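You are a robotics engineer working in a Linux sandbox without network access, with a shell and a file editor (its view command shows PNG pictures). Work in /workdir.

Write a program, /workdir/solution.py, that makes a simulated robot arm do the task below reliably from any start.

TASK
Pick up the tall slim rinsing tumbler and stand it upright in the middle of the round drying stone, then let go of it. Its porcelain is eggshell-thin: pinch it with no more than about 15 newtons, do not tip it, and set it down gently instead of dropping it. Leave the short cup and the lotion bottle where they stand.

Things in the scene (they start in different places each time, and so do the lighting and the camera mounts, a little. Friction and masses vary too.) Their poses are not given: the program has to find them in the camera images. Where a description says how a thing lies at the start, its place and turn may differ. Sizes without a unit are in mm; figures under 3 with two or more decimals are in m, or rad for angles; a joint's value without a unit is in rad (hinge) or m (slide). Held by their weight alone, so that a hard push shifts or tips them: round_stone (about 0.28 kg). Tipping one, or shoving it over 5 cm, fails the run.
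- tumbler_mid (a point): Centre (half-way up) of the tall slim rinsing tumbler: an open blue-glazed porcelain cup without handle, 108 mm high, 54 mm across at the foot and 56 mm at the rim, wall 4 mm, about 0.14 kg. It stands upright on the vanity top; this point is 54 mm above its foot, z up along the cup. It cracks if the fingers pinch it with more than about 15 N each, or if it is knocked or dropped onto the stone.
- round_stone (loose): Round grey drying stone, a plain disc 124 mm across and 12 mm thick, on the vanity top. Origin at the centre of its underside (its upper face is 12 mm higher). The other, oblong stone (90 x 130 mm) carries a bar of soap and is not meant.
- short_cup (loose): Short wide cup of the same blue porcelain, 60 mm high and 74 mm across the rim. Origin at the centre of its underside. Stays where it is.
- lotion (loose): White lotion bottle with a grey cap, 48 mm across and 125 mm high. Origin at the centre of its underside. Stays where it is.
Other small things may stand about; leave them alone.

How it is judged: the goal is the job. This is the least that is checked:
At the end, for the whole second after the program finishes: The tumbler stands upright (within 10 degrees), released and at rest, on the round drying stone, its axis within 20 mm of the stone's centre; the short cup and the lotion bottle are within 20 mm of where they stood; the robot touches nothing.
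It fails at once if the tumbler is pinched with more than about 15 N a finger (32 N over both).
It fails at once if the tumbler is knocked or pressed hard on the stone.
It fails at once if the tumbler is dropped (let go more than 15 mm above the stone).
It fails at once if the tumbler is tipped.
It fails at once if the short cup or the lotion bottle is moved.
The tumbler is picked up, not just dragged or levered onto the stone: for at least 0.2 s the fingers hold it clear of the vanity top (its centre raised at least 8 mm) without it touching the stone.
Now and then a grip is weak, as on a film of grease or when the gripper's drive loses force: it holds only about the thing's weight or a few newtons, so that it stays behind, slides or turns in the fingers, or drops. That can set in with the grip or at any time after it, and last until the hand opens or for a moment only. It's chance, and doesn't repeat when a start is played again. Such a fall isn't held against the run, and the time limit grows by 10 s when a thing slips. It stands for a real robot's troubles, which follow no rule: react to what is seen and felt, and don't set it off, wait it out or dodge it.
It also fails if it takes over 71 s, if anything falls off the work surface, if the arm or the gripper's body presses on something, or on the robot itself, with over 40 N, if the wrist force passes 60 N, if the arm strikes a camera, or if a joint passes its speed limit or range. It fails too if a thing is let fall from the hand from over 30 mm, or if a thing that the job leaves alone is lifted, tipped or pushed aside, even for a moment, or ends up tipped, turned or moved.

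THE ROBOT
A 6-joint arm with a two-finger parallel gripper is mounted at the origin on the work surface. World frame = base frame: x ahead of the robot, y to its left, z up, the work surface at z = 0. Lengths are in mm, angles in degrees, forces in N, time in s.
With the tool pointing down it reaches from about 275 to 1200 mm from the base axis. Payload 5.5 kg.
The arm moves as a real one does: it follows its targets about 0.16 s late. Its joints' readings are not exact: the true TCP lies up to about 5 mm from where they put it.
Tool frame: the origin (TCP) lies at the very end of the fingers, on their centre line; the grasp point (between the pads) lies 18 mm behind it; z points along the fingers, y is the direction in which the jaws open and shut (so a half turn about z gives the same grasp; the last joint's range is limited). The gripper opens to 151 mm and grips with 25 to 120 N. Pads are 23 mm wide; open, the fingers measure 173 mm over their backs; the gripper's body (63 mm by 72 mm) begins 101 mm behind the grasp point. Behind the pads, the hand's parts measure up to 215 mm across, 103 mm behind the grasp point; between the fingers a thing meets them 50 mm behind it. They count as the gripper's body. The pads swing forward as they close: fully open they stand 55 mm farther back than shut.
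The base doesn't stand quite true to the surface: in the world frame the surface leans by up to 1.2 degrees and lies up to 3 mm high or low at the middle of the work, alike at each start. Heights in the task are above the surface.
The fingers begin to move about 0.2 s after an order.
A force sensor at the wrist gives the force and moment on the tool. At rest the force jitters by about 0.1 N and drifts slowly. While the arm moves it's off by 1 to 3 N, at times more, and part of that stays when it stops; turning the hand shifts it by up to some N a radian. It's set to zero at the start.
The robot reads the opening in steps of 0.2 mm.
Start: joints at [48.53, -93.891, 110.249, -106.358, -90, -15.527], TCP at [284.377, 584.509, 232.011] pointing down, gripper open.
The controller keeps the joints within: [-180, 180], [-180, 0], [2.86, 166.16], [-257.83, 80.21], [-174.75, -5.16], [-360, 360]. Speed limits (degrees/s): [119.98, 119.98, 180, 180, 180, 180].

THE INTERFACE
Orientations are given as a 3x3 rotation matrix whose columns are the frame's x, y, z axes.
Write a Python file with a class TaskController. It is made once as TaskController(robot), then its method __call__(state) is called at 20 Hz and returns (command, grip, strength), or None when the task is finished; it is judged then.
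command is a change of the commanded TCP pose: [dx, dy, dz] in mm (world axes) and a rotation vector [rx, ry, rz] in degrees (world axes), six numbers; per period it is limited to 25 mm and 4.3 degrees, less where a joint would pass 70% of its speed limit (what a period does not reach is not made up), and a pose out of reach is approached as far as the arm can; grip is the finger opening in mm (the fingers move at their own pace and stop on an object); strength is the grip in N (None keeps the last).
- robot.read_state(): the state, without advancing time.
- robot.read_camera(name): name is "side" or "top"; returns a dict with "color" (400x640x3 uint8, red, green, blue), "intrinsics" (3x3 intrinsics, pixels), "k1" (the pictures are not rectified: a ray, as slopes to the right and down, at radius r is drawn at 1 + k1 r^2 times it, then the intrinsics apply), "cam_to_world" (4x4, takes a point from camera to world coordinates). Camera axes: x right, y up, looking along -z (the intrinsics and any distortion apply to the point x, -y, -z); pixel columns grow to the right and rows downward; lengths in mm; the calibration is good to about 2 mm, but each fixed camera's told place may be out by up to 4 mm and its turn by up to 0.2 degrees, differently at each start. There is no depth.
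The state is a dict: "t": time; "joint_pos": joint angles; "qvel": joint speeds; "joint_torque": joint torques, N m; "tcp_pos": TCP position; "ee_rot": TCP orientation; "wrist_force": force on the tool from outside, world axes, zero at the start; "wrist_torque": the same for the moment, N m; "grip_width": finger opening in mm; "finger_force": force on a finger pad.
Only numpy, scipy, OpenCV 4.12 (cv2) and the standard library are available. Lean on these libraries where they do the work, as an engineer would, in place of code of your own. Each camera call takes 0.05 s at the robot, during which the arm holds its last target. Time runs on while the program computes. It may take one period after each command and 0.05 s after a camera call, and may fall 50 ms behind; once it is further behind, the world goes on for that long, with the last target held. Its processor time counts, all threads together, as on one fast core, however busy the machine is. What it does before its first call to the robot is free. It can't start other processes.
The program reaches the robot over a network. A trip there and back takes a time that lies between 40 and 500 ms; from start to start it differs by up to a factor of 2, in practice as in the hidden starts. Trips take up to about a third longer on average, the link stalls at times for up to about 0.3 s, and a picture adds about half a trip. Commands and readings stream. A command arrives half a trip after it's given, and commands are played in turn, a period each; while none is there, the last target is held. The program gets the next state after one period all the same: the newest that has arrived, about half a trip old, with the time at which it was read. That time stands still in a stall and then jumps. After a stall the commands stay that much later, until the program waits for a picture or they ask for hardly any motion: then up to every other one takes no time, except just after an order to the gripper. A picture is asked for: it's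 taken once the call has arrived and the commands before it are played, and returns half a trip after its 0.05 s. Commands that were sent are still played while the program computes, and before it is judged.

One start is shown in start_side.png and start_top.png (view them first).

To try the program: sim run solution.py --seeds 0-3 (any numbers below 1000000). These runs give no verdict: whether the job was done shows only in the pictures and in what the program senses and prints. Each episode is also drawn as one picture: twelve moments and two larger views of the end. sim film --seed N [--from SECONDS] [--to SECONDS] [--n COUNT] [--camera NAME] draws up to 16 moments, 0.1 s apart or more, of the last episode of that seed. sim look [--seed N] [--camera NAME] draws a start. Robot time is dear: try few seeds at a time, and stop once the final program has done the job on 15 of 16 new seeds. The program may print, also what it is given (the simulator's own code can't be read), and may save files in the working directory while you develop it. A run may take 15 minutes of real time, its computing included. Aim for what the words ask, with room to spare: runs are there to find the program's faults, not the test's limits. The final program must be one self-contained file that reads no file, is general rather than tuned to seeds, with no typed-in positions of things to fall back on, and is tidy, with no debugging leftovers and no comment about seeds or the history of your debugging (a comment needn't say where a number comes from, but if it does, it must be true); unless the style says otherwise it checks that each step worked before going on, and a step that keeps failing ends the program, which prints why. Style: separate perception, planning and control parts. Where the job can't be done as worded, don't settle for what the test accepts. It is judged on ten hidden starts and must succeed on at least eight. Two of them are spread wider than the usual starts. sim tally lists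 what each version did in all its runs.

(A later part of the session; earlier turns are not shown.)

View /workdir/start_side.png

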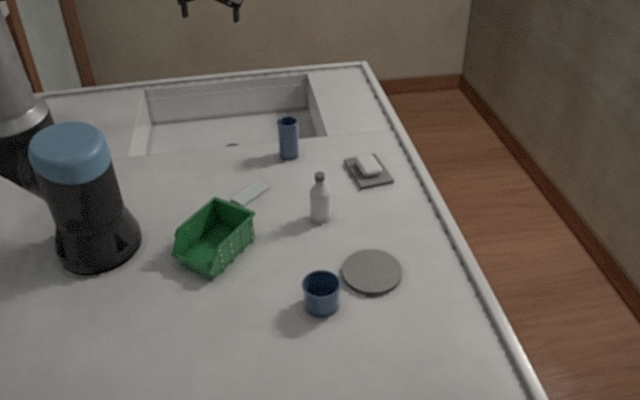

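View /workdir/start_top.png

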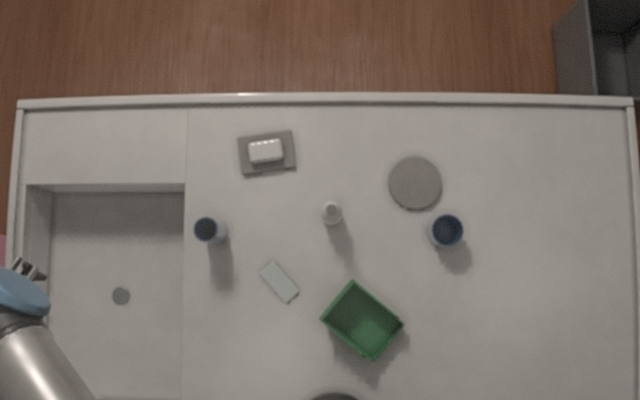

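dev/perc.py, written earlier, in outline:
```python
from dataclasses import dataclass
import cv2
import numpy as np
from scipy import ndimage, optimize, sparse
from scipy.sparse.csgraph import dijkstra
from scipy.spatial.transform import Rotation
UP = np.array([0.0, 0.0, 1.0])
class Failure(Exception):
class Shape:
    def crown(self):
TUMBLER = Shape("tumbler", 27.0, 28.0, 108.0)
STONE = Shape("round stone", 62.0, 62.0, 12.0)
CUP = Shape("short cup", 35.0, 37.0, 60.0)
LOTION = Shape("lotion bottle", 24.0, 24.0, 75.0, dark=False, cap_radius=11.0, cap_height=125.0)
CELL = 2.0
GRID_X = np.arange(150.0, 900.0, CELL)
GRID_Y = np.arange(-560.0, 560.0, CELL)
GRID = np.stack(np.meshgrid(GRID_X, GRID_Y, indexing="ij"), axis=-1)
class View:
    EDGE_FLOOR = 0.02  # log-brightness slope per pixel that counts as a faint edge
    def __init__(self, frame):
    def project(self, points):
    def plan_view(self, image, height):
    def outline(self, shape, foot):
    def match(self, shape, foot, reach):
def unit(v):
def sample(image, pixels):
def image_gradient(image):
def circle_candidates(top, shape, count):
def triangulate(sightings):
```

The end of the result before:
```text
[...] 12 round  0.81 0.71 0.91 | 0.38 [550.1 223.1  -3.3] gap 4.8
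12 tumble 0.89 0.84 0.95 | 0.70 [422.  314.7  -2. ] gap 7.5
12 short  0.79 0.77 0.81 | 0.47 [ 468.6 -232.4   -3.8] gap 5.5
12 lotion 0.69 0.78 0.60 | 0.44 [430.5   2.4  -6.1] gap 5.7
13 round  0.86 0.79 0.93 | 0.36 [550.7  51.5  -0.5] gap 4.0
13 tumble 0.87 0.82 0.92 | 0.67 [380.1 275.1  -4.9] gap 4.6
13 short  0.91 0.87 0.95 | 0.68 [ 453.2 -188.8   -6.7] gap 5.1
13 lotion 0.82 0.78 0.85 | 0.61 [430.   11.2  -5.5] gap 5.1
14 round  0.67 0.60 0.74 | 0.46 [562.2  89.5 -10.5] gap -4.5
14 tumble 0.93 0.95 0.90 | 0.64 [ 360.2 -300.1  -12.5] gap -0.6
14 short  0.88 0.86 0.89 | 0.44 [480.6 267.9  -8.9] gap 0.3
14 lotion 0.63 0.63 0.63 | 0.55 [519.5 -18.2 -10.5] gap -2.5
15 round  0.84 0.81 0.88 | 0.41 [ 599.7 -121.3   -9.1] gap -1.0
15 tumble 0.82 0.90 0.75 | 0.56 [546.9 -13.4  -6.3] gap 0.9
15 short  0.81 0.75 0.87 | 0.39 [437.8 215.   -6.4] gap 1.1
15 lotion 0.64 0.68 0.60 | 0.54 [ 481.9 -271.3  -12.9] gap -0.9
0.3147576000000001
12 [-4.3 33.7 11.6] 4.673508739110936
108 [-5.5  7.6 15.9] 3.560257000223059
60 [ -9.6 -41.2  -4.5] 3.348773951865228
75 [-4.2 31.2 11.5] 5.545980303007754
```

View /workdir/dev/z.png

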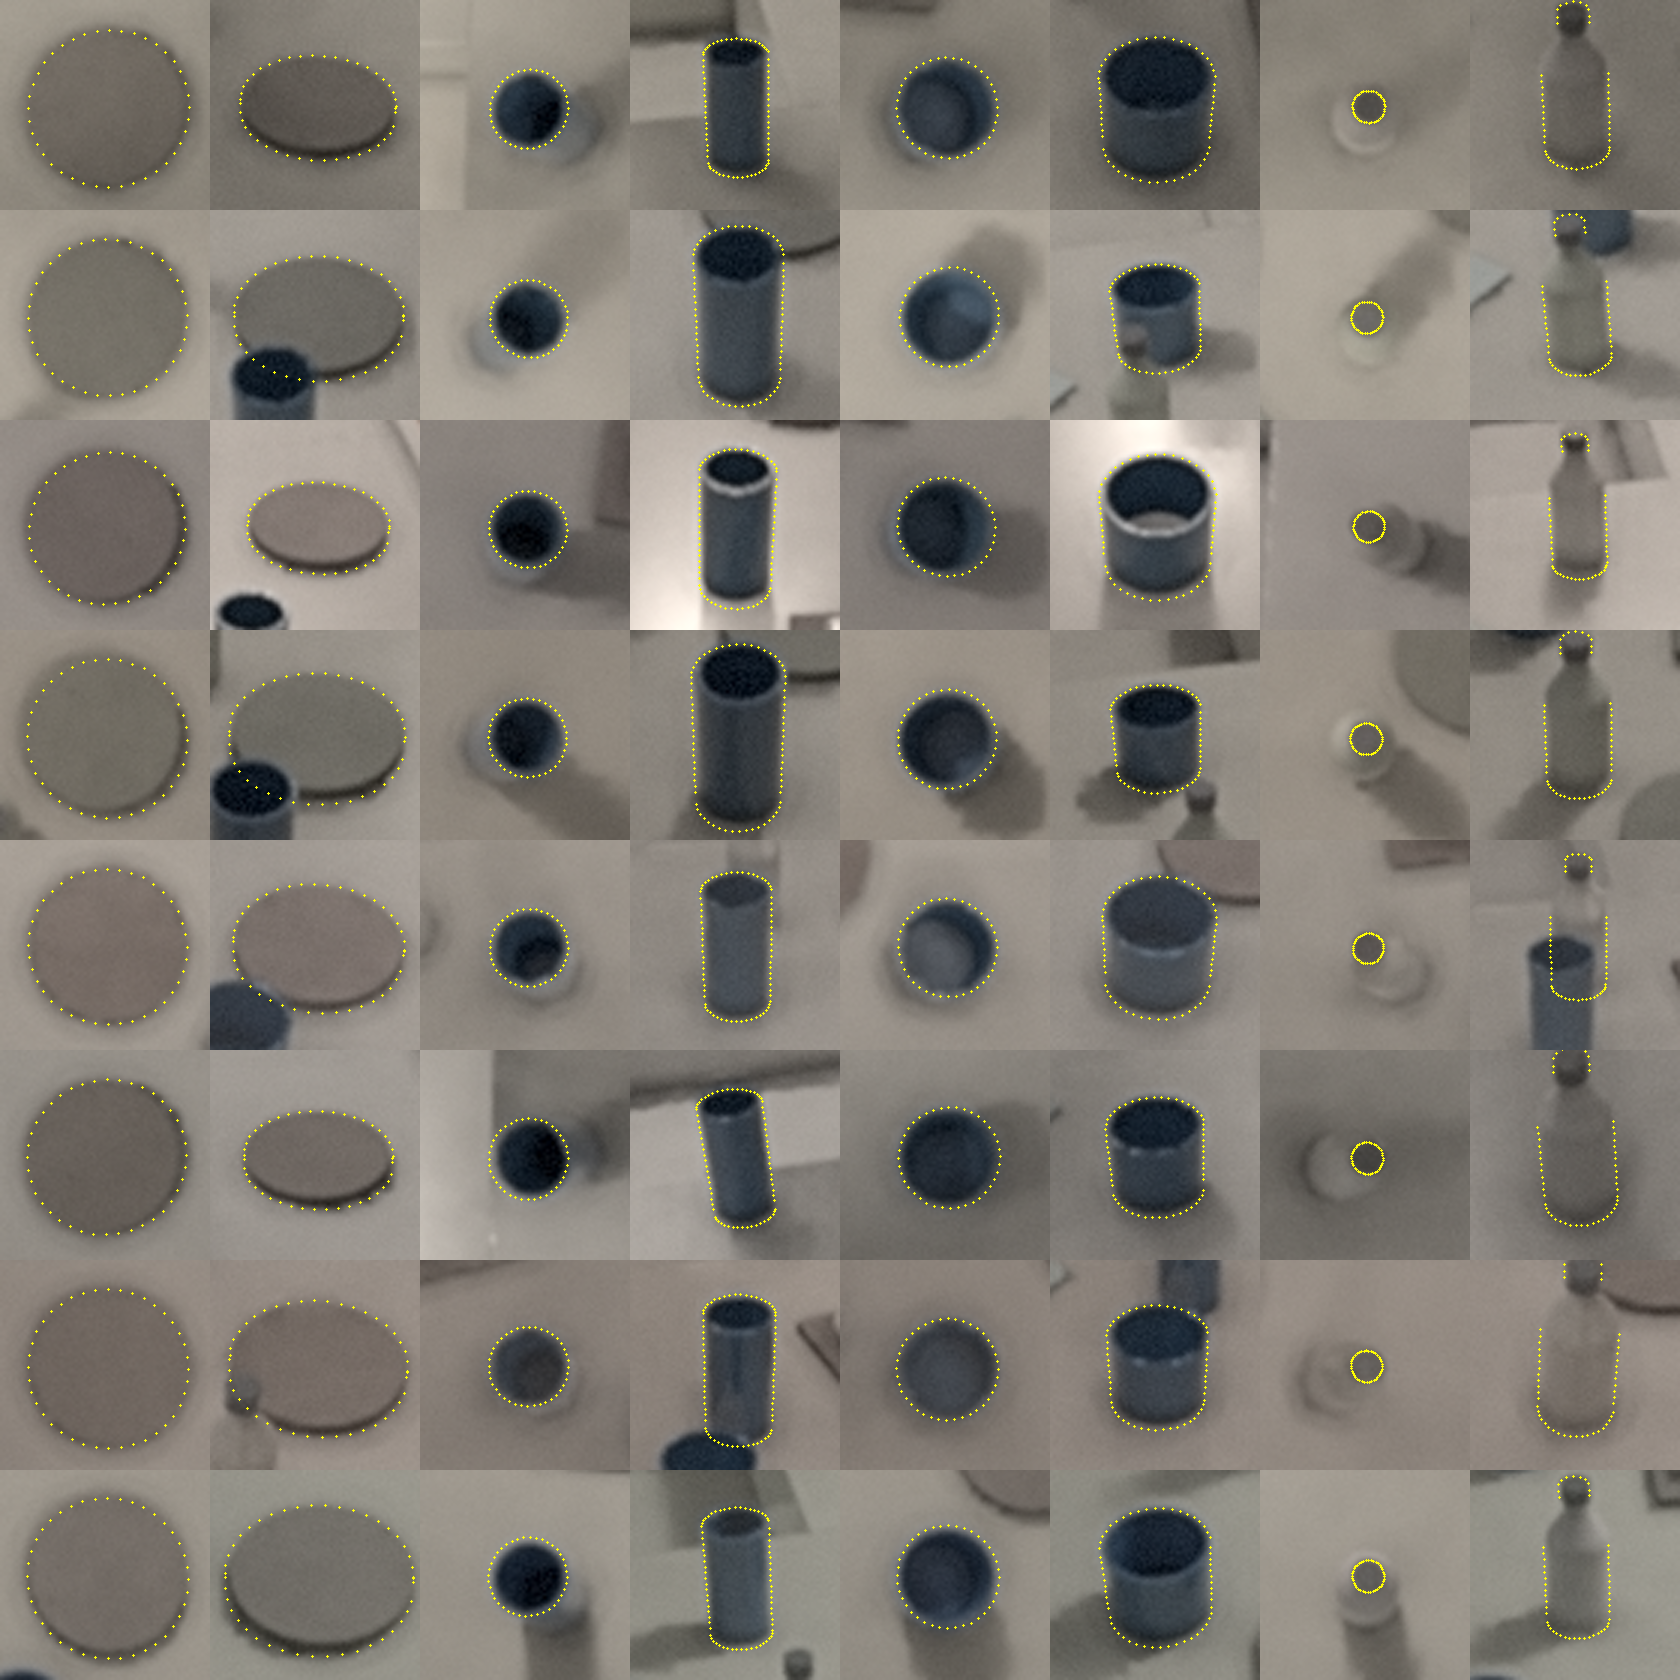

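```bash
cd /workdir; cat dev/perc.py > dev/e1.py; cat >> dev/e1.py <<'E'
import pickle
np.set_printoptions(suppress=True,precision=2,linewidth=200)
class TaskController:
    def __init__(s,r):
        s.r=r;s.g=s.run();s.grip=151;s.pos=None;s.pics=[]
    def __call__(s,st):
        s.st=st
        if s.pos is None: s.pos=st['tcp_pos'].copy();s.R=Rotation.from_matrix(st['ee_rot'])
        c=next(s.g,None)
        return None if c is None else (c,s.grip,25)
    def log(s):
        st=s.st;print('%.2f cmd %.2f w %.1f f %.2f'%(st['t'],s.grip,st['grip_width'],st['finger_force']),st['wrist_force'],st['wrist_torque'],st['tcp_pos'],'%.1f'%s.pos[2])
    def move(s,p,v,R=None,log=0):
        d=p-s.pos;rv=np.zeros(3) if R is None else (R*s.R.inv()).as_rotvec(degrees=True)
        n=int(max(np.linalg.norm(d)/v*20*1.5,8));u=np.linspace(0,1,n+1);u=np.diff(u*u*(3-2*u))
        for i,k in enumerate(u):
            s.pos=s.pos+k*d
            if log and i%log==0:s.log()
            yield np.r_[k*d,k*rv]
        if R is not None:s.R=R
    def wait(s,n,log=0):
        for i in range(n):
            if log and i%log==0:s.log()
            yield np.zeros(6)
    def snap(s):
        s.pics.append({'top':s.r.read_camera('top'),'side':s.r.read_camera('side'),'st':s.r.read_state()})
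        pickle.dump(s.pics,open('/workdir/dev/e1.pkl','wb'))
    def run(s):
        s.snap();top,side=View(s.pics[0]['top']),View(s.pics[0]['side'])
        T=locate(top,side,TUMBLER)[0][3];S=locate(top,side,STONE)[0][3];print(T,S)
        R=Rotation.from_matrix(np.array([[0,1,0],[1,0,0],[0,0,-1.]]))
        s.grip=90
        yield from s.move(T+[0,0,170],200,R);yield from s.wait(12);s.snap()
        yield from s.move(T+[0,0,60],80);yield from s.wait(12);s.snap();s.log()
        s.grip=70
        yield from s.wait(16,2)
        while s.st['finger_force']<1 and s.grip>50:
            s.grip-=.15;yield from s.wait(1,1)
        yield from s.wait(14,2)
        for k in range(8):
            if s.st['finger_force']>9:break
            s.grip-=.3;yield from s.wait(14,3)
        s.snap()
        yield from s.move(T+[0,0,85],30,log=2);yield from s.wait(14,2);s.snap()
        yield from s.move(T+[0,0,64],30,log=3);yield from s.wait(14,3)
        f0=s.st['wrist_force'][2]
        while s.st['wrist_force'][2]-f0<3 and s.pos[2]>T[2]+57:
            s.pos[2]-=.1;s.log();yield np.r_[0,0,-.1,0,0,0]
        yield from s.wait(14,2)
        s.grip=80;yield from s.wait(20,2)
E
sim run dev/e1.py --seeds 0
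```

```text
seed 0: ran (24.97 s, 0.15 s of it while the program computed)
  peaks (forces smoothed over 0.04 s; joint_speed as a share of its limit): {'wrist_N': 10.62, 'joint_speed': 0.19}
  printed:
    [515.21 284.42  -5.19] [632.72  69.58  -1.99]
    7.38 cmd 90.00 w 89.9 f 0.00 [-0.64  0.03  0.1 ] [-0.02  0.03  0.01] [515.22 284.45  54.84] 54.8
    7.38 cmd 70.00 w 89.9 f 0.00 [-0.64  0.03  0.1 ] [-0.02  0.03  0.01] [515.22 284.45  54.84] 54.8
    8.05 cmd 70.00 w 89.9 f 0.00 [-0.63  0.18 -0.02] [-0.01  0.03 -0.01] [515.17 284.45  54.81] 54.8
    8.18 cmd 70.00 w 89.9 f 0.00 [-0.62  0.14  0.1 ] [-0.01  0.02 -0.01] [515.25 284.43  54.87] 54.8
    8.26 cmd 70.00 w 89.9 f 0.00 [-0.54  0.1   0.08] [-0.01  0.03  0.01] [515.2  284.44  54.81] 54.8
    8.38 cmd 70.00 w 82.4 f 0.00 [-0.58  0.09 -0.29] [-0.01  0.01  0.01] [515.22 284.46  54.86] 54.8
    8.47 cmd 70.00 w 70.3 f 0.00 [-0.72  0.06  0.02] [-0.01  0.01 -0.  ] [515.17 284.44  54.81] 54.8
    8.57 cmd 70.00 w 69.9 f 0.00 [-0.65  0.05  0.06] [-0.01  0.02 -0.  ] [515.22 284.47  54.85] 54.8
    8.67 cmd 70.00 w 69.9 f 0.00 [-0.67  0.03  0.06] [-0.01  0.02  0.  ] [515.25 284.43  54.85] 54.8
    8.78 cmd 69.85 w 69.9 f 0.00 [-0.53  0.07  0.02] [-0.01  0.02  0.01] [515.23 284.44  54.85] 54.8
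    8.81 cmd 69.70 w 69.9 f 0.00 [-0.66  0.06  0.12] [-0.02  0.02  0.  ] [515.19 284.44  54.82] 54.8
    8.85 cmd 69.55 w 69.9 f 0.00 [-0.63  0.09  0.06] [-0.02  0.03  0.  ] [515.19 284.45  54.8 ] 54.8
    8.90 cmd 69.40 w 69.9 f 0.00 [-0.72  0.09  0.05] [-0.    0.02 -0.  ] [515.25 284.43  54.87] 54.8
    8.97 cmd 69.25 w 69.9 f 0.00 [-0.61 -0.01  0.03] [ 0.    0.01 -0.01] [515.23 284.46  54.85] 54.8
    9.03 cmd 69.10 w 69.9 f 0.00 [-0.63  0.07  0.11] [-0.01  0.01  0.01] [515.26 284.46  54.88] 54.8
    9.06 cmd 68.95 w 69.9 f 0.00 [-0.67  0.1   0.05] [-0.03  0.02 -0.01] [515.17 284.45  54.8 ] 54.8
    9.12 cmd 68.80 w 69.9 f 0.00 [-0.65  0.14  0.22] [-0.02  0.01 -0.01] [515.23 284.47  54.87] 54.8
    9.18 cmd 68.65 w 69.9 f 0.00 [-0.68  0.06  0.12] [0.   0.02 0.  ] [515.22 284.46  54.83] 54.8
    9.20 cmd 68.50 w 69.8 f 0.00 [-0.66  0.07 -0.  ] [-0.01  0.02 -0.  ] [515.21 284.44  54.84] 54.8
    9.23 cmd 68.35 w 69.8 f 0.00 [-0.68  0.09  0.06] [-0.01  0.01 -0.  ] [515.21 284.44  54.84] 54.8
    9.32 cmd 68.20 w 69.4 f 0.00 [-0.66  0.07  0.01] [-0.01  0.02 -0.01] [515.24 284.47  54.86] 54.8
    9.36 cmd 68.05 w 69.3 f 0.00 [-0.69  0.13  0.06] [-0.    0.02  0.  ] [515.23 284.49  54.88] 54.8
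    9.42 cmd 67.90 w 69.1 f 0.00 [-0.64  0.07  0.02] [-0.02  0.02 -0.  ] [515.24 284.43  54.84] 54.8
    9.45 cmd 67.75 w 69.1 f 0.00 [-0.65  0.08  0.04] [-0.01  0.03 -0.  ] [515.24 284.47  54.85] 54.8
    9.53 cmd 67.60 w 68.7 f 0.00 [-0.61  0.08  0.08] [-0.01  0.02 -0.  ] [515.23 284.46  54.84] 54.8
    9.57 cmd 67.45 w 68.7 f 0.00 [-0.66  0.09  0.16] [-0.01  0.02  0.01] [515.21 284.42  54.85] 54.8
    9.61 cmd 67.30 w 68.6 f 0.00 [-0.62  0.05  0.09] [-0.    0.01 -0.01] [515.19 284.45  54.83] 54.8
    9.65 cmd 67.15 w 68.4 f 0.00 [-0.67  0.01  0.16] [-0.    0.02  0.01] [515.21 284.44  54.84] 54.8
    9.68 cmd 67.00 w 68.4 f 0.00 [-0.63  0.07  0.07] [-0.01  0.03 -0.  ] [515.23 284.45  54.84] 54.8
    9.78 cmd 66.85 w 68.1 f 0.00 [-0.71  0.03  0.15] [-0.02  0.04 -0.01] [515.2  284.44  54.82] 54.8
    9.82 cmd 66.70 w 67.9 f 0.00 [-0.64  0.09  0.05] [-0.02  0.03  0.  ] [515.22 284.46  54.85] 54.8
    9.85 cmd 66.55 w 67.9 f 0.00 [-0.61  0.07  0.13] [ 0.01  0.03 -0.  ] [515.25 284.43  54.85] 54.8
    9.90 cmd 66.40 w 67.7 f 0.00 [-0.7   0.13  0.09] [-0.01  0.02 -0.  ] [515.21 284.46  54.83] 54.8
    9.97 cmd 66.25 w 67.5 f 0.00 [-0.75  0.04 -0.02] [-0.01  0.02  0.01] [515.22 284.46  54.85] 54.8
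    10.02 cmd 66.10 w 67.4 f 0.00 [-0.76  0.05  0.12] [-0.02  0.03 -0.  ] [515.2  284.45  54.83] 54.8
    10.07 cmd 65.95 w 67.2 f 0.00 [-0.75  0.05  0.16] [-0.01  0.03  0.01] [515.19 284.47  54.82] 54.8
    10.12 cmd 65.80 w 67.0 f 0.00 [-0.65  0.11  0.04] [-0.01  0.02 -0.  ] [515.2  284.45  54.82] 54.8
    10.14 cmd 65.65 w 67.0 f 0.00 [-0.74  0.09  0.15] [-0.01  0.03  0.  ] [515.2  284.44  54.82] 54.8
    10.19 cmd 65.50 w 66.9 f 0.00 [-0.57  0.13  0.13] [-0.    0.02  0.01] [515.24 284.45  54.87] 54.8
    10.28 cmd 65.35 w 66.5 f 0.00 [-0.66  0.01  0.14] [-0.01  0.03  0.  ] [515.24 284.42  54.82] 54.8
    10.32 cmd 65.20 w 66.5 f 0.00 [-0.69 -0.01  0.07] [ 0.    0.03 -0.  ] [515.22 284.44  54.84] 54.8
    10.35 cmd 65.05 w 66.3 f 0.00 [-0.66  0.02  0.08] [-0.02  0.03 -0.01] [515.25 284.45  54.87] 54.8
    10.42 cmd 64.90 w 66.2 f 0.00 [-0.7   0.05  0.18] [-0.01  0.02  0.01] [515.17 284.42  54.81] 54.8
    10.47 cmd 64.75 w 66.0 f 0.00 [-0.57  0.13  0.2 ] [-0.01  0.02 -0.01] [515.21 284.46  54.82] 54.8
    10.53 cmd 64.60 w 65.8 f 0.00 [-0.65  0.06  0.08] [0.   0.01 0.02] [515.21 284.45  54.84] 54.8
    10.56 cmd 64.45 w 65.8 f 0.00 [-0.73  0.1   0.17] [-0.01  0.02 -0.  ] [515.21 284.46  54.86] 54.8
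    10.62 cmd 64.30 w 65.5 f 0.00 [-0.69  0.08  0.18] [-0.01  0.02  0.  ] [515.26 284.46  54.85] 54.8
    10.67 cmd 64.15 w 65.5 f 0.00 [-0.6   0.08  0.13] [-0.01  0.02  0.  ] [515.25 284.44  54.85] 54.8
    10.71 cmd 64.00 w 65.3 f 0.00 [-0.68  0.04  0.05] [-0.01  0.03 -0.01] [515.19 284.44  54.83] 54.8
    10.78 cmd 63.85 w 65.2 f 0.00 [-0.63  0.1   0.16] [-0.01  0.01 -0.01] [515.22 284.42  54.82] 54.8
    10.82 cmd 63.70 w 65.0 f 0.00 [-0.65  0.01  0.09] [-0.02  0.03  0.  ] [515.21 284.47  54.84] 54.8
    10.87 cmd 63.55 w 64.8 f 0.00 [-0.63  0.06  0.11] [-0.01  0.02  0.01] [515.21 284.43  54.83] 54.8
    10.90 cmd 63.40 w 64.8 f 0.00 [-0.64  0.1   0.18] [ 0.01  0.03 -0.  ] [515.2  284.45  54.81] 54.8
    10.95 cmd 63.25 w 64.6 f 0.00 [-0.65  0.07  0.11] [0.01 0.02 0.01] [515.21 284.46  54.81] 54.8
    11.01 cmd 63.10 w 64.5 f 0.00 [-0.64  0.06  0.09] [-0.01  0.04 -0.  ] [515.2  284.44  54.82] 54.8
    11.07 cmd 62.95 w 64.3 f 0.00 [-0.63  0.11  0.1 ] [-0.    0.02 -0.01] [515.23 284.44  54.85] 54.8
    11.12 cmd 62.80 w 64.1 f 0.00 [-0.63  0.03  0.06] [-0.02  0.02  0.  ] [515.23 284.43  54.83] 54.8
    11.18 cmd 62.65 w 64.0 f 0.00 [-0.71  0.03  0.06] [-0.01  0.02  0.  ] [515.22 284.46  54.85] 54.8
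    11.22 cmd 62.50 w 63.8 f 0.00 [-0.73  0.13 -0.06] [-0.01  0.02 -0.  ] [515.19 284.44  54.81] 54.8
    11.25 cmd 62.35 w 63.8 f 0.00 [-0.65  0.04  0.09] [-0.03  0.03  0.  ] [515.18 284.45  54.82] 54.8
    11.30 cmd 62.20 w 63.6 f 0.00 [-0.65  0.04  0.14] [-0.01  0.02  0.  ] [515.24 284.47  54.85] 54.8
    11.37 cmd 62.05 w 63.3 f 0.00 [-0.72  0.06  0.13] [-0.01  0.02  0.01] [515.23 284.46  54.87] 54.8
    11.42 cmd 61.90 w 63.3 f 0.00 [-0.69 -0.05  0.06] [-0.02  0.03  0.  ] [515.21 284.45  54.83] 54.8
    11.47 cmd 61.75 w 63.1 f 0.00 [-0.72  0.06  0.04] [-0.02  0.01  0.01] [515.2  284.48  54.83] 54.8
    11.53 cmd 61.60 w 62.9 f 0.00 [-0.67  0.03  0.11] [0.   0.03 0.  ] [515.23 284.43  54.81] 54.8
    11.57 cmd 61.45 w 62.8 f 0.00 [-0.69  0.04  0.12] [-0.01  0.04 -0.01] [515.15 284.45  54.78] 54.8
    11.62 cmd 61.30 w 62.6 f 0.00 [-0.7   0.07  0.17] [-0.01  0.02  0.01] [515.23 284.44  54.84] 54.8
    11.68 cmd 61.15 w 62.4 f 0.00 [-0.7  -0.05  0.13] [-0.01  0.02 -0.01] [515.2  284.47  54.82] 54.8
    11.72 cmd 61.00 w 62.2 f 0.00 [-0.68  0.06  0.14] [-0.01  0.01  0.  ] [515.2  284.45  54.83] 54.8
    11.78 cmd 60.85 w 62.1 f 0.00 [-0.59  0.07  0.15] [-0.02  0.01 -0.  ] [515.23 284.43  54.86] 54.8
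    11.82 cmd 60.70 w 61.9 f 0.00 [-0.59  0.07  0.18] [-0.01  0.02  0.  ] [515.21 284.47  54.84] 54.8
    11.86 cmd 60.55 w 61.9 f 0.00 [-0.66  0.14  0.2 ] [-0.02  0.02 -0.  ] [515.21 284.45  54.83] 54.8
    11.93 cmd 60.40 w 61.7 f 0.00 [-0.74  0.02  0.1 ] [-0.    0.02  0.  ] [515.26 284.45  54.85] 54.8
    11.95 cmd 60.25 w 61.6 f 0.00 [-0.63  0.04  0.02] [-0.01  0.02  0.  ] [515.25 284.44  54.87] 54.8
    11.99 cmd 60.10 w 61.4 f 0.00 [-0.63  0.11  0.15] [-0.    0.01  0.01] [515.18 284.44  54.79] 54.8
    12.05 cmd 59.95 w 61.4 f 0.00 [-0.72  0.07  0.05] [-0.01  0.02  0.01] [515.2  284.43  54.84] 54.8
    12.12 cmd 59.80 w 61.0 f 0.00 [-0.62  0.01  0.11] [-0.01  0.01  0.  ] [515.22 284.49  54.84] 54.8
    12.18 cmd 59.65 w 60.9 f 0.00 [-0.64  0.01  0.1 ] [-0.02  0.01 -0.01] [515.21 284.46  54.84] 54.8
    12.22 cmd 59.50 w 60.7 f 0.00 [-0.71  0.11  0.06] [-0.01  0.03  0.  ] [515.2  284.46  54.84] 54.8
    12.26 cmd 59.35 w 60.7 f 0.00 [-0.59  0.09  0.08] [-0.01  0.02 -0.01] [515.22 284.45  54.85] 54.8
    12.31 cmd 59.20 w 60.5 f 0.00 [-0.72  0.06  0.15] [-0.03  0.02  0.  ] [515.22 284.48  54.88] 54.8
    12.38 cmd 59.05 w 60.4 f 0.00 [-0.66  0.12 -0.02] [-0.01  0.03 -0.  ] [515.21 284.43  54.83] 54.8
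    12.43 cmd 58.90 w 60.2 f 0.00 [-0.61  0.14 -0.02] [-0.01  0.02  0.01] [515.23 284.46  54.85] 54.8
    12.47 cmd 58.75 w 60.0 f 0.00 [-0.68  0.13  0.11] [-0.01  0.02  0.01] [515.2  284.45  54.84] 54.8
    12.52 cmd 58.60 w 59.9 f 0.00 [-0.61  0.07  0.01] [-0.01  0.02 -0.01] [515.24 284.43  54.84] 54.8
    12.57 cmd 58.45 w 59.7 f 0.00 [-0.63  0.07  0.14] [-0.01  0.02  0.01] [515.23 284.43  54.82] 54.8
    12.62 cmd 58.30 w 59.5 f 0.00 [-0.61  0.06  0.13] [-0.02  0.02  0.01] [515.24 284.43  54.88] 54.8
    12.66 cmd 58.15 w 59.5 f 0.00 [-0.56  0.11  0.19] [-0.01  0.02 -0.  ] [515.21 284.45  54.83] 54.8
    12.70 cmd 58.00 w 59.3 f 0.00 [-0.61  0.09  0.07] [-0.01  0.01  0.  ] [515.21 284.45  54.83] 54.8
    12.76 cmd 57.85 w 59.2 f 0.00 [-0.65  0.03  0.14] [-0.01  0.02  0.01] [515.19 284.45  54.83] 54.8
    12.82 cmd 57.70 w 59.0 f 0.00 [-0.66  0.06  0.01] [-0.01  0.02 -0.01] [515.21 284.47  54.81] 54.8
    12.87 cmd 57.55 w 58.8 f 0.00 [-0.66  0.05  0.09] [0.   0.02 0.01] [515.27 284.48  54.89] 54.8
    12.91 cmd 57.40 w 58.8 f 0.00 [-0.67  0.02  0.09] [-0.01  0.01  0.01] [515.19 284.44  54.8 ] 54.8
    12.97 cmd 57.25 w 58.5 f 0.00 [-0.64  0.11  0.08] [-0.01  0.01  0.  ] [515.21 284.45  54.85] 54.8
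    13.03 cmd 57.10 w 58.3 f 0.00 [-0.66 -0.    0.03] [-0.02  0.03  0.01] [515.21 284.43  54.82] 54.8
    13.07 cmd 56.95 w 58.3 f 0.00 [-0.56  0.09  0.1 ] [-0.01  0.02  0.01] [515.21 284.45  54.84] 54.8
    13.12 cmd 56.80 w 58.1 f 0.00 [-0.63  0.06  0.12] [-0.01  0.03 -0.01] [515.21 284.44  54.82] 54.8
    13.17 cmd 56.65 w 58.0 f 0.00 [-0.65  0.13  0.11] [-0.    0.02 -0.  ] [515.23 284.43  54.85] 54.8
    13.22 cmd 56.50 w 57.8 f 0.00 [-0.72 -0.03  0.13] [-0.    0.03 -0.  ] [515.19 284.43  54.83] 54.8
    13.26 cmd 56.35 w 57.6 f 0.00 [-0.6   0.02  0.07] [-0.02  0.03  0.  ] [515.23 284.43  54.86] 54.8
    13.30 cmd 56.20 w 57.6 f 0.00 [-0.67  0.01  0.01] [-0.01  0.02  0.01] [515.19 284.46  54.81] 54.8
    13.35 cmd 56.05 w 57.5 f 0.00 [-0.66  0.05  0.17] [-0.02  0.02 -0.  ] [515.19 284.44  54.82] 54.8
    13.40 cmd 55.90 w 57.3 f 0.00 [-0.69  0.06  0.07] [-0.01  0.02  0.01] [515.22 284.46  54.84] 54.8
    13.45 cmd 55.75 w 57.1 f 0.00 [-0.72  0.08  0.09] [-0.02  0.02 -0.  ] [515.23 284.44  54.86] 54.8
    13.53 cmd 55.60 w 56.8 f 0.00 [-0.64  0.    0.16] [-0.01  0.02 -0.  ] [515.21 284.45  54.83] 54.8
    13.57 cmd 55.45 w 56.8 f 0.06 [-0.84  0.09  0.2 ] [-0.02  0.06  0.  ] [515.18 284.43  54.8 ] 54.8
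    13.61 cmd 55.30 w 56.6 f 0.15 [-0.95  0.11  0.45] [-0.    0.14  0.01] [515.24 284.45  54.85] 54.8
    13.67 cmd 55.15 w 56.4 f 0.23 [-1.09  0.09  0.57] [0.   0.2  0.01] [515.22 284.45  54.84] 54.8
    13.71 cmd 55.00 w 56.4 f 0.16 [-0.99  0.07  0.48] [0.   0.15 0.  ] [515.21 284.45  54.82] 54.8
    13.76 cmd 54.85 w 56.3 f 0.16 [-0.98  0.12  0.43] [0.01 0.15 0.  ] [515.19 284.43  54.82] 54.8
    13.82 cmd 54.70 w 55.9 f 0.14 [-0.93  0.11  0.42] [0.01 0.12 0.  ] [515.2  284.48  54.82] 54.8
    13.87 cmd 54.55 w 55.9 f 0.23 [-1.17  0.08  0.63] [ 0.01  0.21 -0.01] [515.18 284.47  54.84] 54.8
    13.92 cmd 54.40 w 55.7 f 0.23 [-1.26  0.07  0.57] [ 0.01  0.21 -0.  ] [515.19 284.48  54.86] 54.8
    13.97 cmd 54.25 w 55.6 f 0.24 [-1.2   0.07  0.64] [0.01 0.21 0.  ] [515.22 284.44  54.84] 54.8
    14.03 cmd 54.25 w 55.4 f 1.35 [-1.23 -0.04  1.44] [-0.01  0.19  0.  ] [515.19 284.46  54.83] 54.8
    14.12 cmd 54.25 w 55.2 f 4.66 [-1.38  0.01  2.29] [-0.06  0.27 -0.  ] [515.27 284.47  54.9 ] 54.8
    14.20 cmd 54.25 w 55.1 f 7.05 [-1.31  0.02  2.02] [-0.04  0.28 -0.  ] [515.34 284.44  54.97] 54.8
    14.32 cmd 54.25 w 54.7 f 13.32 [-1.7  -0.06  3.64] [-0.09  0.44  0.  ] [515.3  284.5   54.97] 54.8
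    14.42 cmd 54.25 w 54.7 f 16.18 [-1.65 -0.03  3.38] [-0.07  0.38 -0.  ] [515.37 284.51  55.04] 54.8
    14.53 cmd 54.25 w 54.7 f 16.19 [-1.72 -0.16  3.37] [-0.09  0.39  0.  ] [515.37 284.48  55.01] 54.8
    14.62 cmd 54.25 w 54.7 f 16.19 [-1.66 -0.14  3.38] [-0.09  0.39 -0.01] [515.35 284.46  55.  ] 54.8
    14.72 cmd 54.25 w 54.7 f 16.19 [-1.64 -0.19  3.36] [-0.08  0.38 -0.  ] [515.38 284.5   55.02] 54.9
    15.38 cmd 54.25 w 54.7 f 16.19 [-1.73 -0.17  3.29] [-0.09  0.39 -0.02] [515.36 284.47  54.99] 55.9
    15.47 cmd 54.25 w 54.7 f 16.19 [-1.64 -0.17  3.32] [-0.08  0.39 -0.  ] [515.33 284.5   55.02] 57.6
    15.57 cmd 54.25 w 54.7 f 16.29 [-0.24  0.14  0.16] [ 0.04 -0.14  0.01] [515.32 284.49  55.05] 59.9
    15.68 cmd 54.25 w 54.7 f 16.37 [-0.39 -0.01 -1.37] [0.01 0.03 0.01] [515.09 284.41  55.39] 62.7
    15.78 cmd 54.25 w 54.7 f 16.37 [-0.33  0.3  -1.29] [ 0.    0.01 -0.  ] [515.07 284.45  56.52] 65.8
    15.88 cmd 54.25 w 54.7 f 16.37 [-0.37  0.18 -1.37] [-0.    0.01  0.  ] [515.07 284.41  58.25] 68.9
    15.99 cmd 54.25 w 54.7 f 16.37 [-0.9   0.15 -1.05] [ 0.01  0.02 -0.01] [515.12 284.43  60.9 ] 71.9
    16.08 cmd 54.25 w 54.7 f 16.37 [-0.17 -0.11 -1.3 ] [-0.    0.02 -0.01] [515.1  284.44  63.42] 74.7
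    16.18 cmd 54.25 w 54.7 f 16.37 [-0.77  0.01 -1.13] [-0.01  0.01  0.01] [515.11 284.41  66.16] 77.0
    16.27 cmd 54.25 w 54.7 f 16.37 [-0.54 -0.3  -1.25] [-0.    0.01  0.01] [515.14 284.42  69.24] 78.7
    16.39 cmd 54.25 w 54.7 f 16.37 [-1.17 -0.46 -0.96] [-0.01  0.02 -0.  ] [515.14 284.44  72.62] 79.7
    16.49 cmd 54.25 w 54.7 f 16.37 [-0.58  0.19 -1.1 ] [0.   0.01 0.01] [515.15 284.44  75.22] 79.8
    16.59 cmd 54.25 w 54.7 f 16.37 [-0.84 -0.02 -1.12] [-0.01  0.01  0.  ] [515.17 284.43  77.29] 79.8
    16.68 cmd 54.25 w 54.7 f 16.37 [-1.03  0.19 -1.13] [-0.    0.01  0.01] [515.16 284.42  78.41] 79.8
    16.79 cmd 54.25 w 54.7 f 16.37 [-0.7   0.07 -1.27] [ 0.    0.02 -0.01] [515.18 284.45  79.35] 79.8
    16.86 cmd 54.25 w 54.7 f 16.37 [-0.6  -0.03 -1.14] [-0.    0.02 -0.01] [515.19 284.45  79.6 ] 79.8
    16.99 cmd 54.25 w 54.7 f 16.37 [-0.63 -0.04 -1.19] [0.   0.   0.01] [515.12 284.4   79.69] 79.8
    17.09 cmd 54.25 w 54.7 f 16.37 [-0.63  0.   -1.11] [ 0.    0.01 -0.  ] [515.1  284.46  79.73] 79.8
    17.18 cmd 54.25 w 54.7 f 16.37 [-0.68 -0.01 -1.17] [-0.01  0.02  0.  ] [515.11 284.43  79.75] 79.7
    17.93 cmd 54.25 w 54.7 f 16.37 [-0.66  0.07 -1.24] [-0.01  0.01  0.01] [515.09 284.45  79.73] 77.8
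    18.10 cmd 54.25 w 54.7 f 16.37 [-0.73 -0.03 -1.18] [-0.01  0.02  0.01] [515.13 284.42  79.59] 74.4
    18.23 cmd 54.25 w 54.7 f 16.37 [-0.87 -0.36 -1.11] [0.01 0.01 0.01] [515.16 284.44  78.86] 70.1
    18.37 cmd 54.25 w 54.7 f 16.37 [-0.59 -0.17 -0.48] [-0.01  0.02  0.01] [515.16 284.44  76.7 ] 65.6
    18.53 cmd 54.25 w 54.7 f 16.37 [-0.92 -0.   -0.54] [ 0.    0.02 -0.  ] [515.14 284.44  72.61] 61.8
    18.68 cmd 54.25 w 54.7 f 16.37 [-0.88  0.23 -1.09] [ 0.    0.03 -0.  ] [515.15 284.42  68.86] 59.3
    18.84 cmd 54.25 w 54.7 f 16.37 [-0.99  0.58 -1.24] [0.   0.03 0.  ] [515.09 284.44  64.73] 58.8
    18.98 cmd 54.25 w 54.7 f 16.37 [-0.58 -0.15 -1.32] [-0.    0.02  0.01] [515.06 284.45  61.44] 58.8
    19.13 cmd 54.25 w 54.7 f 16.37 [-0.77 -0.14 -1.13] [0.01 0.01 0.  ] [515.09 284.4   59.42] 58.8
    19.29 cmd 54.25 w 54.7 f 16.37 [-0.75  0.08 -1.14] [0.01 0.02 0.  ] [515.15 284.42  58.87] 58.8
    19.45 cmd 54.25 w 54.7 f 16.37 [-0.76  0.15 -1.  ] [-0.    0.02  0.  ] [515.08 284.4   58.74] 58.8
    19.55 cmd 54.25 w 54.7 f 16.37 [-0.71  0.09 -1.16] [-0.    0.02 -0.  ] [515.12 284.44  58.76] 58.7
    19.59 cmd 54.25 w 54.7 f 16.37 [-0.68  0.13 -1.08] [ 0.01  0.02 -0.  ] [515.07 284.43  58.71] 58.6
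    19.65 cmd 54.25 w 54.7 f 16.37 [-0.67  0.13 -1.05] [ 0.01  0.02 -0.  ] [515.17 284.44  58.78] 58.5
    19.70 cmd 54.25 w 54.7 f 16.37 [-0.62  0.14 -1.17] [0. 0. 0.] [515.08 284.45  58.72] 58.4
    19.75 cmd 54.25 w 54.7 f 16.37 [-0.68  0.1  -1.08] [ 0.01  0.02 -0.  ] [515.1  284.44  58.74] 58.3
    19.78 cmd 54.25 w 54.7 f 16.37 [-0.57  0.18 -0.99] [-0.    0.02  0.  ] [515.12 284.44  58.74] 58.2
    19.85 cmd 54.25 w 54.7 f 16.37 [-0.78  0.06 -1.06] [0.   0.03 0.01] [515.12 284.41  58.69] 58.1
    19.90 cmd 54.25 w 54.7 f 16.37 [-0.88  0.09 -1.04] [-0.    0.02 -0.  ] [515.13 284.45  58.64] 58.0
    19.95 cmd 54.25 w 54.7 f 16.37 [-0.74  0.   -0.94] [-0.    0.01  0.  ] [515.08 284.45  58.51] 57.9
    20.00 cmd 54.25 w 54.7 f 16.37 [-0.6   0.16 -1.03] [-0.    0.02  0.01] [515.14 284.43  58.46] 57.8
    20.05 cmd 54.25 w 54.7 f 16.37 [-0.74  0.07 -1.14] [ 0.    0.03 -0.01] [515.07 284.43  58.31] 57.7
    20.10 cmd 54.25 w 54.7 f 16.37 [-0.63  0.05 -1.01] [-0.    0.02 -0.  ] [515.08 284.44  58.24] 57.6
    20.15 cmd 54.25 w 54.7 f 16.37 [-0.57  0.03 -0.9 ] [0.01 0.02 0.01] [515.1  284.44  58.17] 57.5
    20.20 cmd 54.25 w 54.7 f 16.37 [-0.64  0.07 -0.94] [0.01 0.02 0.01] [515.11 284.42  58.08] 57.4
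    20.25 cmd 54.25 w 54.7 f 16.37 [-0.69  0.19 -1.01] [0.   0.01 0.  ] [515.09 284.42  57.97] 57.3
    20.30 cmd 54.25 w 54.7 f 16.37 [-0.67  0.17 -0.94] [0.   0.01 0.01] [515.13 284.42  57.91] 57.2
    20.35 cmd 54.25 w 54.7 f 16.37 [-0.71  0.12 -1.02] [-0.01  0.02 -0.01] [515.06 284.43  57.75] 57.1
    20.39 cmd 54.25 w 54.7 f 16.37 [-0.63  0.11 -0.92] [0.   0.01 0.  ] [515.13 284.42  57.72] 57.0
    20.42 cmd 54.25 w 54.7 f 16.37 [-0.64  0.11 -1.  ] [0.01 0.03 0.  ] [515.14 284.42  57.68] 56.9
    20.50 cmd 54.25 w 54.7 f 16.37 [-0.63  0.02 -1.09] [0.01 0.01 0.  ] [515.13 284.41  57.5 ] 56.8
    20.54 cmd 54.25 w 54.7 f 16.37 [-0.57  0.06 -0.93] [-0.    0.01 -0.01] [515.07 284.43  57.39] 56.7
    20.57 cmd 54.25 w 54.7 f 16.37 [-0.51  0.04 -1.01] [0.   0.02 0.01] [515.15 284.43  57.37] 56.6
    20.62 cmd 54.25 w 54.7 f 16.37 [-0.53  0.08 -1.14] [-0.    0.01  0.  ] [515.07 284.49  57.25] 56.5
    20.68 cmd 54.25 w 54.7 f 16.37 [-0.43  0.02 -1.12] [ 0.    0.01 -0.  ] [515.11 284.43  57.12] 56.4
    20.73 cmd 54.25 w 54.7 f 16.37 [-0.65  0.19 -1.17] [ 0.01  0.01 -0.  ] [515.06 284.47  57.01] 56.3
    20.80 cmd 54.25 w 54.7 f 16.37 [-0.56  0.02 -0.99] [-0.    0.01  0.  ] [515.12 284.44  56.92] 56.2
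    20.85 cmd 54.25 w 54.7 f 16.37 [-0.57  0.03 -0.85] [-0.01  0.01  0.01] [515.11 284.41  56.79] 56.1
    20.89 cmd 54.25 w 54.7 f 16.37 [-0.56 -0.06 -1.04] [-0.01  0.02  0.01] [515.09 284.42  56.7 ] 56.0
    20.95 cmd 54.25 w 54.7 f 16.37 [-0.71  0.07 -0.97] [ 0.    0.01 -0.  ] [515.08 284.41  56.59] 55.9
    20.99 cmd 54.25 w 54.7 f 16.37 [-0.66  0.02 -1.01] [0.01 0.02 0.01] [515.08 284.43  56.51] 55.8
    21.04 cmd 54.25 w 54.7 f 16.37 [-0.74  0.09 -1.  ] [0.   0.01 0.02] [515.06 284.44  56.39] 55.7
    21.09 cmd 54.25 w 54.7 f 16.37 [-0.47  0.07 -1.04] [-0.01  0.02 -0.01] [515.12 284.45  56.32] 55.6
    21.14 cmd 54.25 w 54.7 f 16.37 [-0.66  0.22 -0.91] [-0.    0.01  0.01] [515.17 284.46  56.28] 55.5
    21.20 cmd 54.25 w 54.7 f 16.37 [-0.62  0.1  -0.87] [-0.01  0.02 -0.  ] [515.11 284.46  56.11] 55.4
    21.25 cmd 54.25 w 54.7 f 16.37 [-0.5   0.09 -0.95] [-0.    0.02 -0.  ] [515.07 284.43  55.97] 55.3
    21.30 cmd 54.25 w 54.7 f 16.37 [-0.69  0.32 -1.01] [0.01 0.02 0.01] [515.1  284.45  55.93] 55.2
    21.34 cmd 54.25 w 54.7 f 16.37 [-0.65  0.09 -0.92] [ 0.    0.01 -0.01] [515.1  284.43  55.82] 55.1
    21.39 cmd 54.25 w 54.7 f 16.37 [-0.74  0.2  -0.93] [ 0.    0.03 -0.  ] [515.09 284.43  55.7 ] 55.0
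    21.43 cmd 54.25 w 54.7 f 16.37 [-0.58  0.28 -0.93] [0.   0.01 0.  ] [515.1  284.42  55.64] 54.9
    21.49 cmd 54.25 w 54.7 f 16.37 [-0.78  0.22 -1.03] [-0.    0.01 -0.01] [515.11 284.42  55.5 ] 54.8
    21.54 cmd 54.25 w 54.7 f 16.37 [-0.81  0.21 -0.9 ] [ 0.    0.02 -0.01] [515.11 284.44  55.41] 54.7
    21.57 cmd 54.25 w 54.7 f 16.37 [-0.53  0.35 -1.09] [ 0.01  0.01 -0.01] [515.11 284.41  55.37] 54.6
    21.62 cmd 54.25 w 54.7 f 16.37 [-0.64  0.25 -1.04] [0.   0.   0.01] [515.07 284.47  55.26] 54.5
    21.67 cmd 54.25 w 54.7 f 16.37 [-0.61  0.29 -1.1 ] [ 0.01  0.02 -0.01] [515.14 284.44  55.22] 54.4
    21.73 cmd 54.25 w 54.7 f 16.48 [-1.2   0.14  1.15] [-0.02  0.22  0.  ] [515.16 284.4   55.08] 54.3
    21.77 cmd 54.25 w 54.7 f 16.51 [-1.33  0.15  1.97] [-0.06  0.3  -0.  ] [515.21 284.45  55.05] 54.3
    21.89 cmd 54.25 w 54.7 f 16.68 [-2.11 -0.21  5.02] [-0.15  0.58  0.01] [515.35 284.48  54.99] 54.3
    22.00 cmd 54.25 w 54.7 f 16.82 [-2.86 -0.24  8.09] [-0.23  0.87 -0.01] [515.52 284.5   54.95] 54.3
    22.09 cmd 54.25 w 54.7 f 16.87 [-3.15 -0.47  9.77] [-0.26  1.05 -0.01] [515.64 284.55  54.93] 54.3
    22.15 cmd 54.25 w 54.7 f 16.88 [-3.31 -0.45  9.92] [-0.28  1.08 -0.01] [515.69 284.54  54.92] 54.3
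    22.15 cmd 54.25 w 54.7 f 16.88 [-3.31 -0.45  9.92] [-0.28  1.08 -0.01] [515.69 284.54  54.92] 54.3
    22.40 cmd 54.25 w 54.7 f 16.88 [-3.37 -0.5  10.34] [-0.3   1.13 -0.01] [515.74 284.56  54.91] 54.3
    22.49 cmd 80.00 w 54.7 f 16.88 [-3.33 -0.5  10.33] [-0.29  1.12  0.  ] [515.74 284.58  54.95] 54.3
    22.60 cmd 80.00 w 54.7 f 16.88 [-3.37 -0.47 10.33] [-0.3   1.14 -0.02] [515.74 284.59  54.93] 54.3
    22.68 cmd 80.00 w 54.7 f 16.88 [-3.28 -0.5  10.29] [-0.3   1.13  0.  ] [515.79 284.59  54.96] 54.3
    22.78 cmd 80.00 w 54.7 f 16.88 [-3.31 -0.53 10.29] [-0.3   1.13 -0.01] [515.74 284.54  54.93] 54.3
    22.88 cmd 80.00 w 54.7 f 16.88 [-3.41 -0.47 10.34] [-0.28  1.13 -0.01] [515.72 284.58  54.9 ] 54.3
    23.00 cmd 80.00 w 73.0 f 0.00 [-0.84 -0.02  0.29] [-0.01  0.03 -0.01] [515.23 284.46  54.38] 54.3
    23.09 cmd 80.00 w 80.0 f 0.00 [-0.64 -0.01  0.16] [-0.01  0.02  0.01] [515.24 284.46  54.37] 54.3
    23.19 cmd 80.00 w 80.0 f 0.00 [-0.66 -0.03  0.24] [-0.01  0.01  0.  ] [515.21 284.42  54.35] 54.3
    23.29 cmd 80.00 w 80.0 f 0.00 [-0.63  0.03  0.17] [-0.01  0.02  0.  ] [515.2  284.44  54.29] 54.3
    23.38 cmd 80.00 w 80.0 f 0.00 [-0.64 -0.02  0.13] [-0.01  0.03 -0.  ] [515.23 284.44  54.37] 54.3
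seed 0 drawn, picture: /workdir/pics/film_17_0.png
1 run
```

```bash
cd /workdir; cat > dev/v.py <<'E'
import sys,pickle;sys.path.insert(0,'dev')
from perc import *
P=pickle.load(open('dev/e1.pkl','rb'));o=[];t=[]
for d in P[1:]:
    v=View(d['side']);c=v.project(d['st']['tcp_pos']);x,y=c.astype(int)-[50,70];y=max(y,0)
    im=cv2.resize(d['side']['color'][y:y+130,x:x+100,::-1],None,fx=4,fy=4,interpolation=cv2.INTER_CUBIC)
    w=d['st']['grip_width']
    for s in(-1,0,1):
        q=v.project(d['st']['tcp_pos']+[s*w/2,0,0]);cv2.circle(im,tuple(np.round((q-[x,y]+.5)*4).astype(int)),2,(0,255,255),-1)
    o.append(im);t.append(d['top']['color'][:,:400,::-1])
cv2.imwrite('dev/z.png',np.vstack([np.hstack(o),np.hstack(t)]))
E
python3 dev/v.py
```

View /workdir/dev/z.png

View /workdir/pics/film_17_0.png

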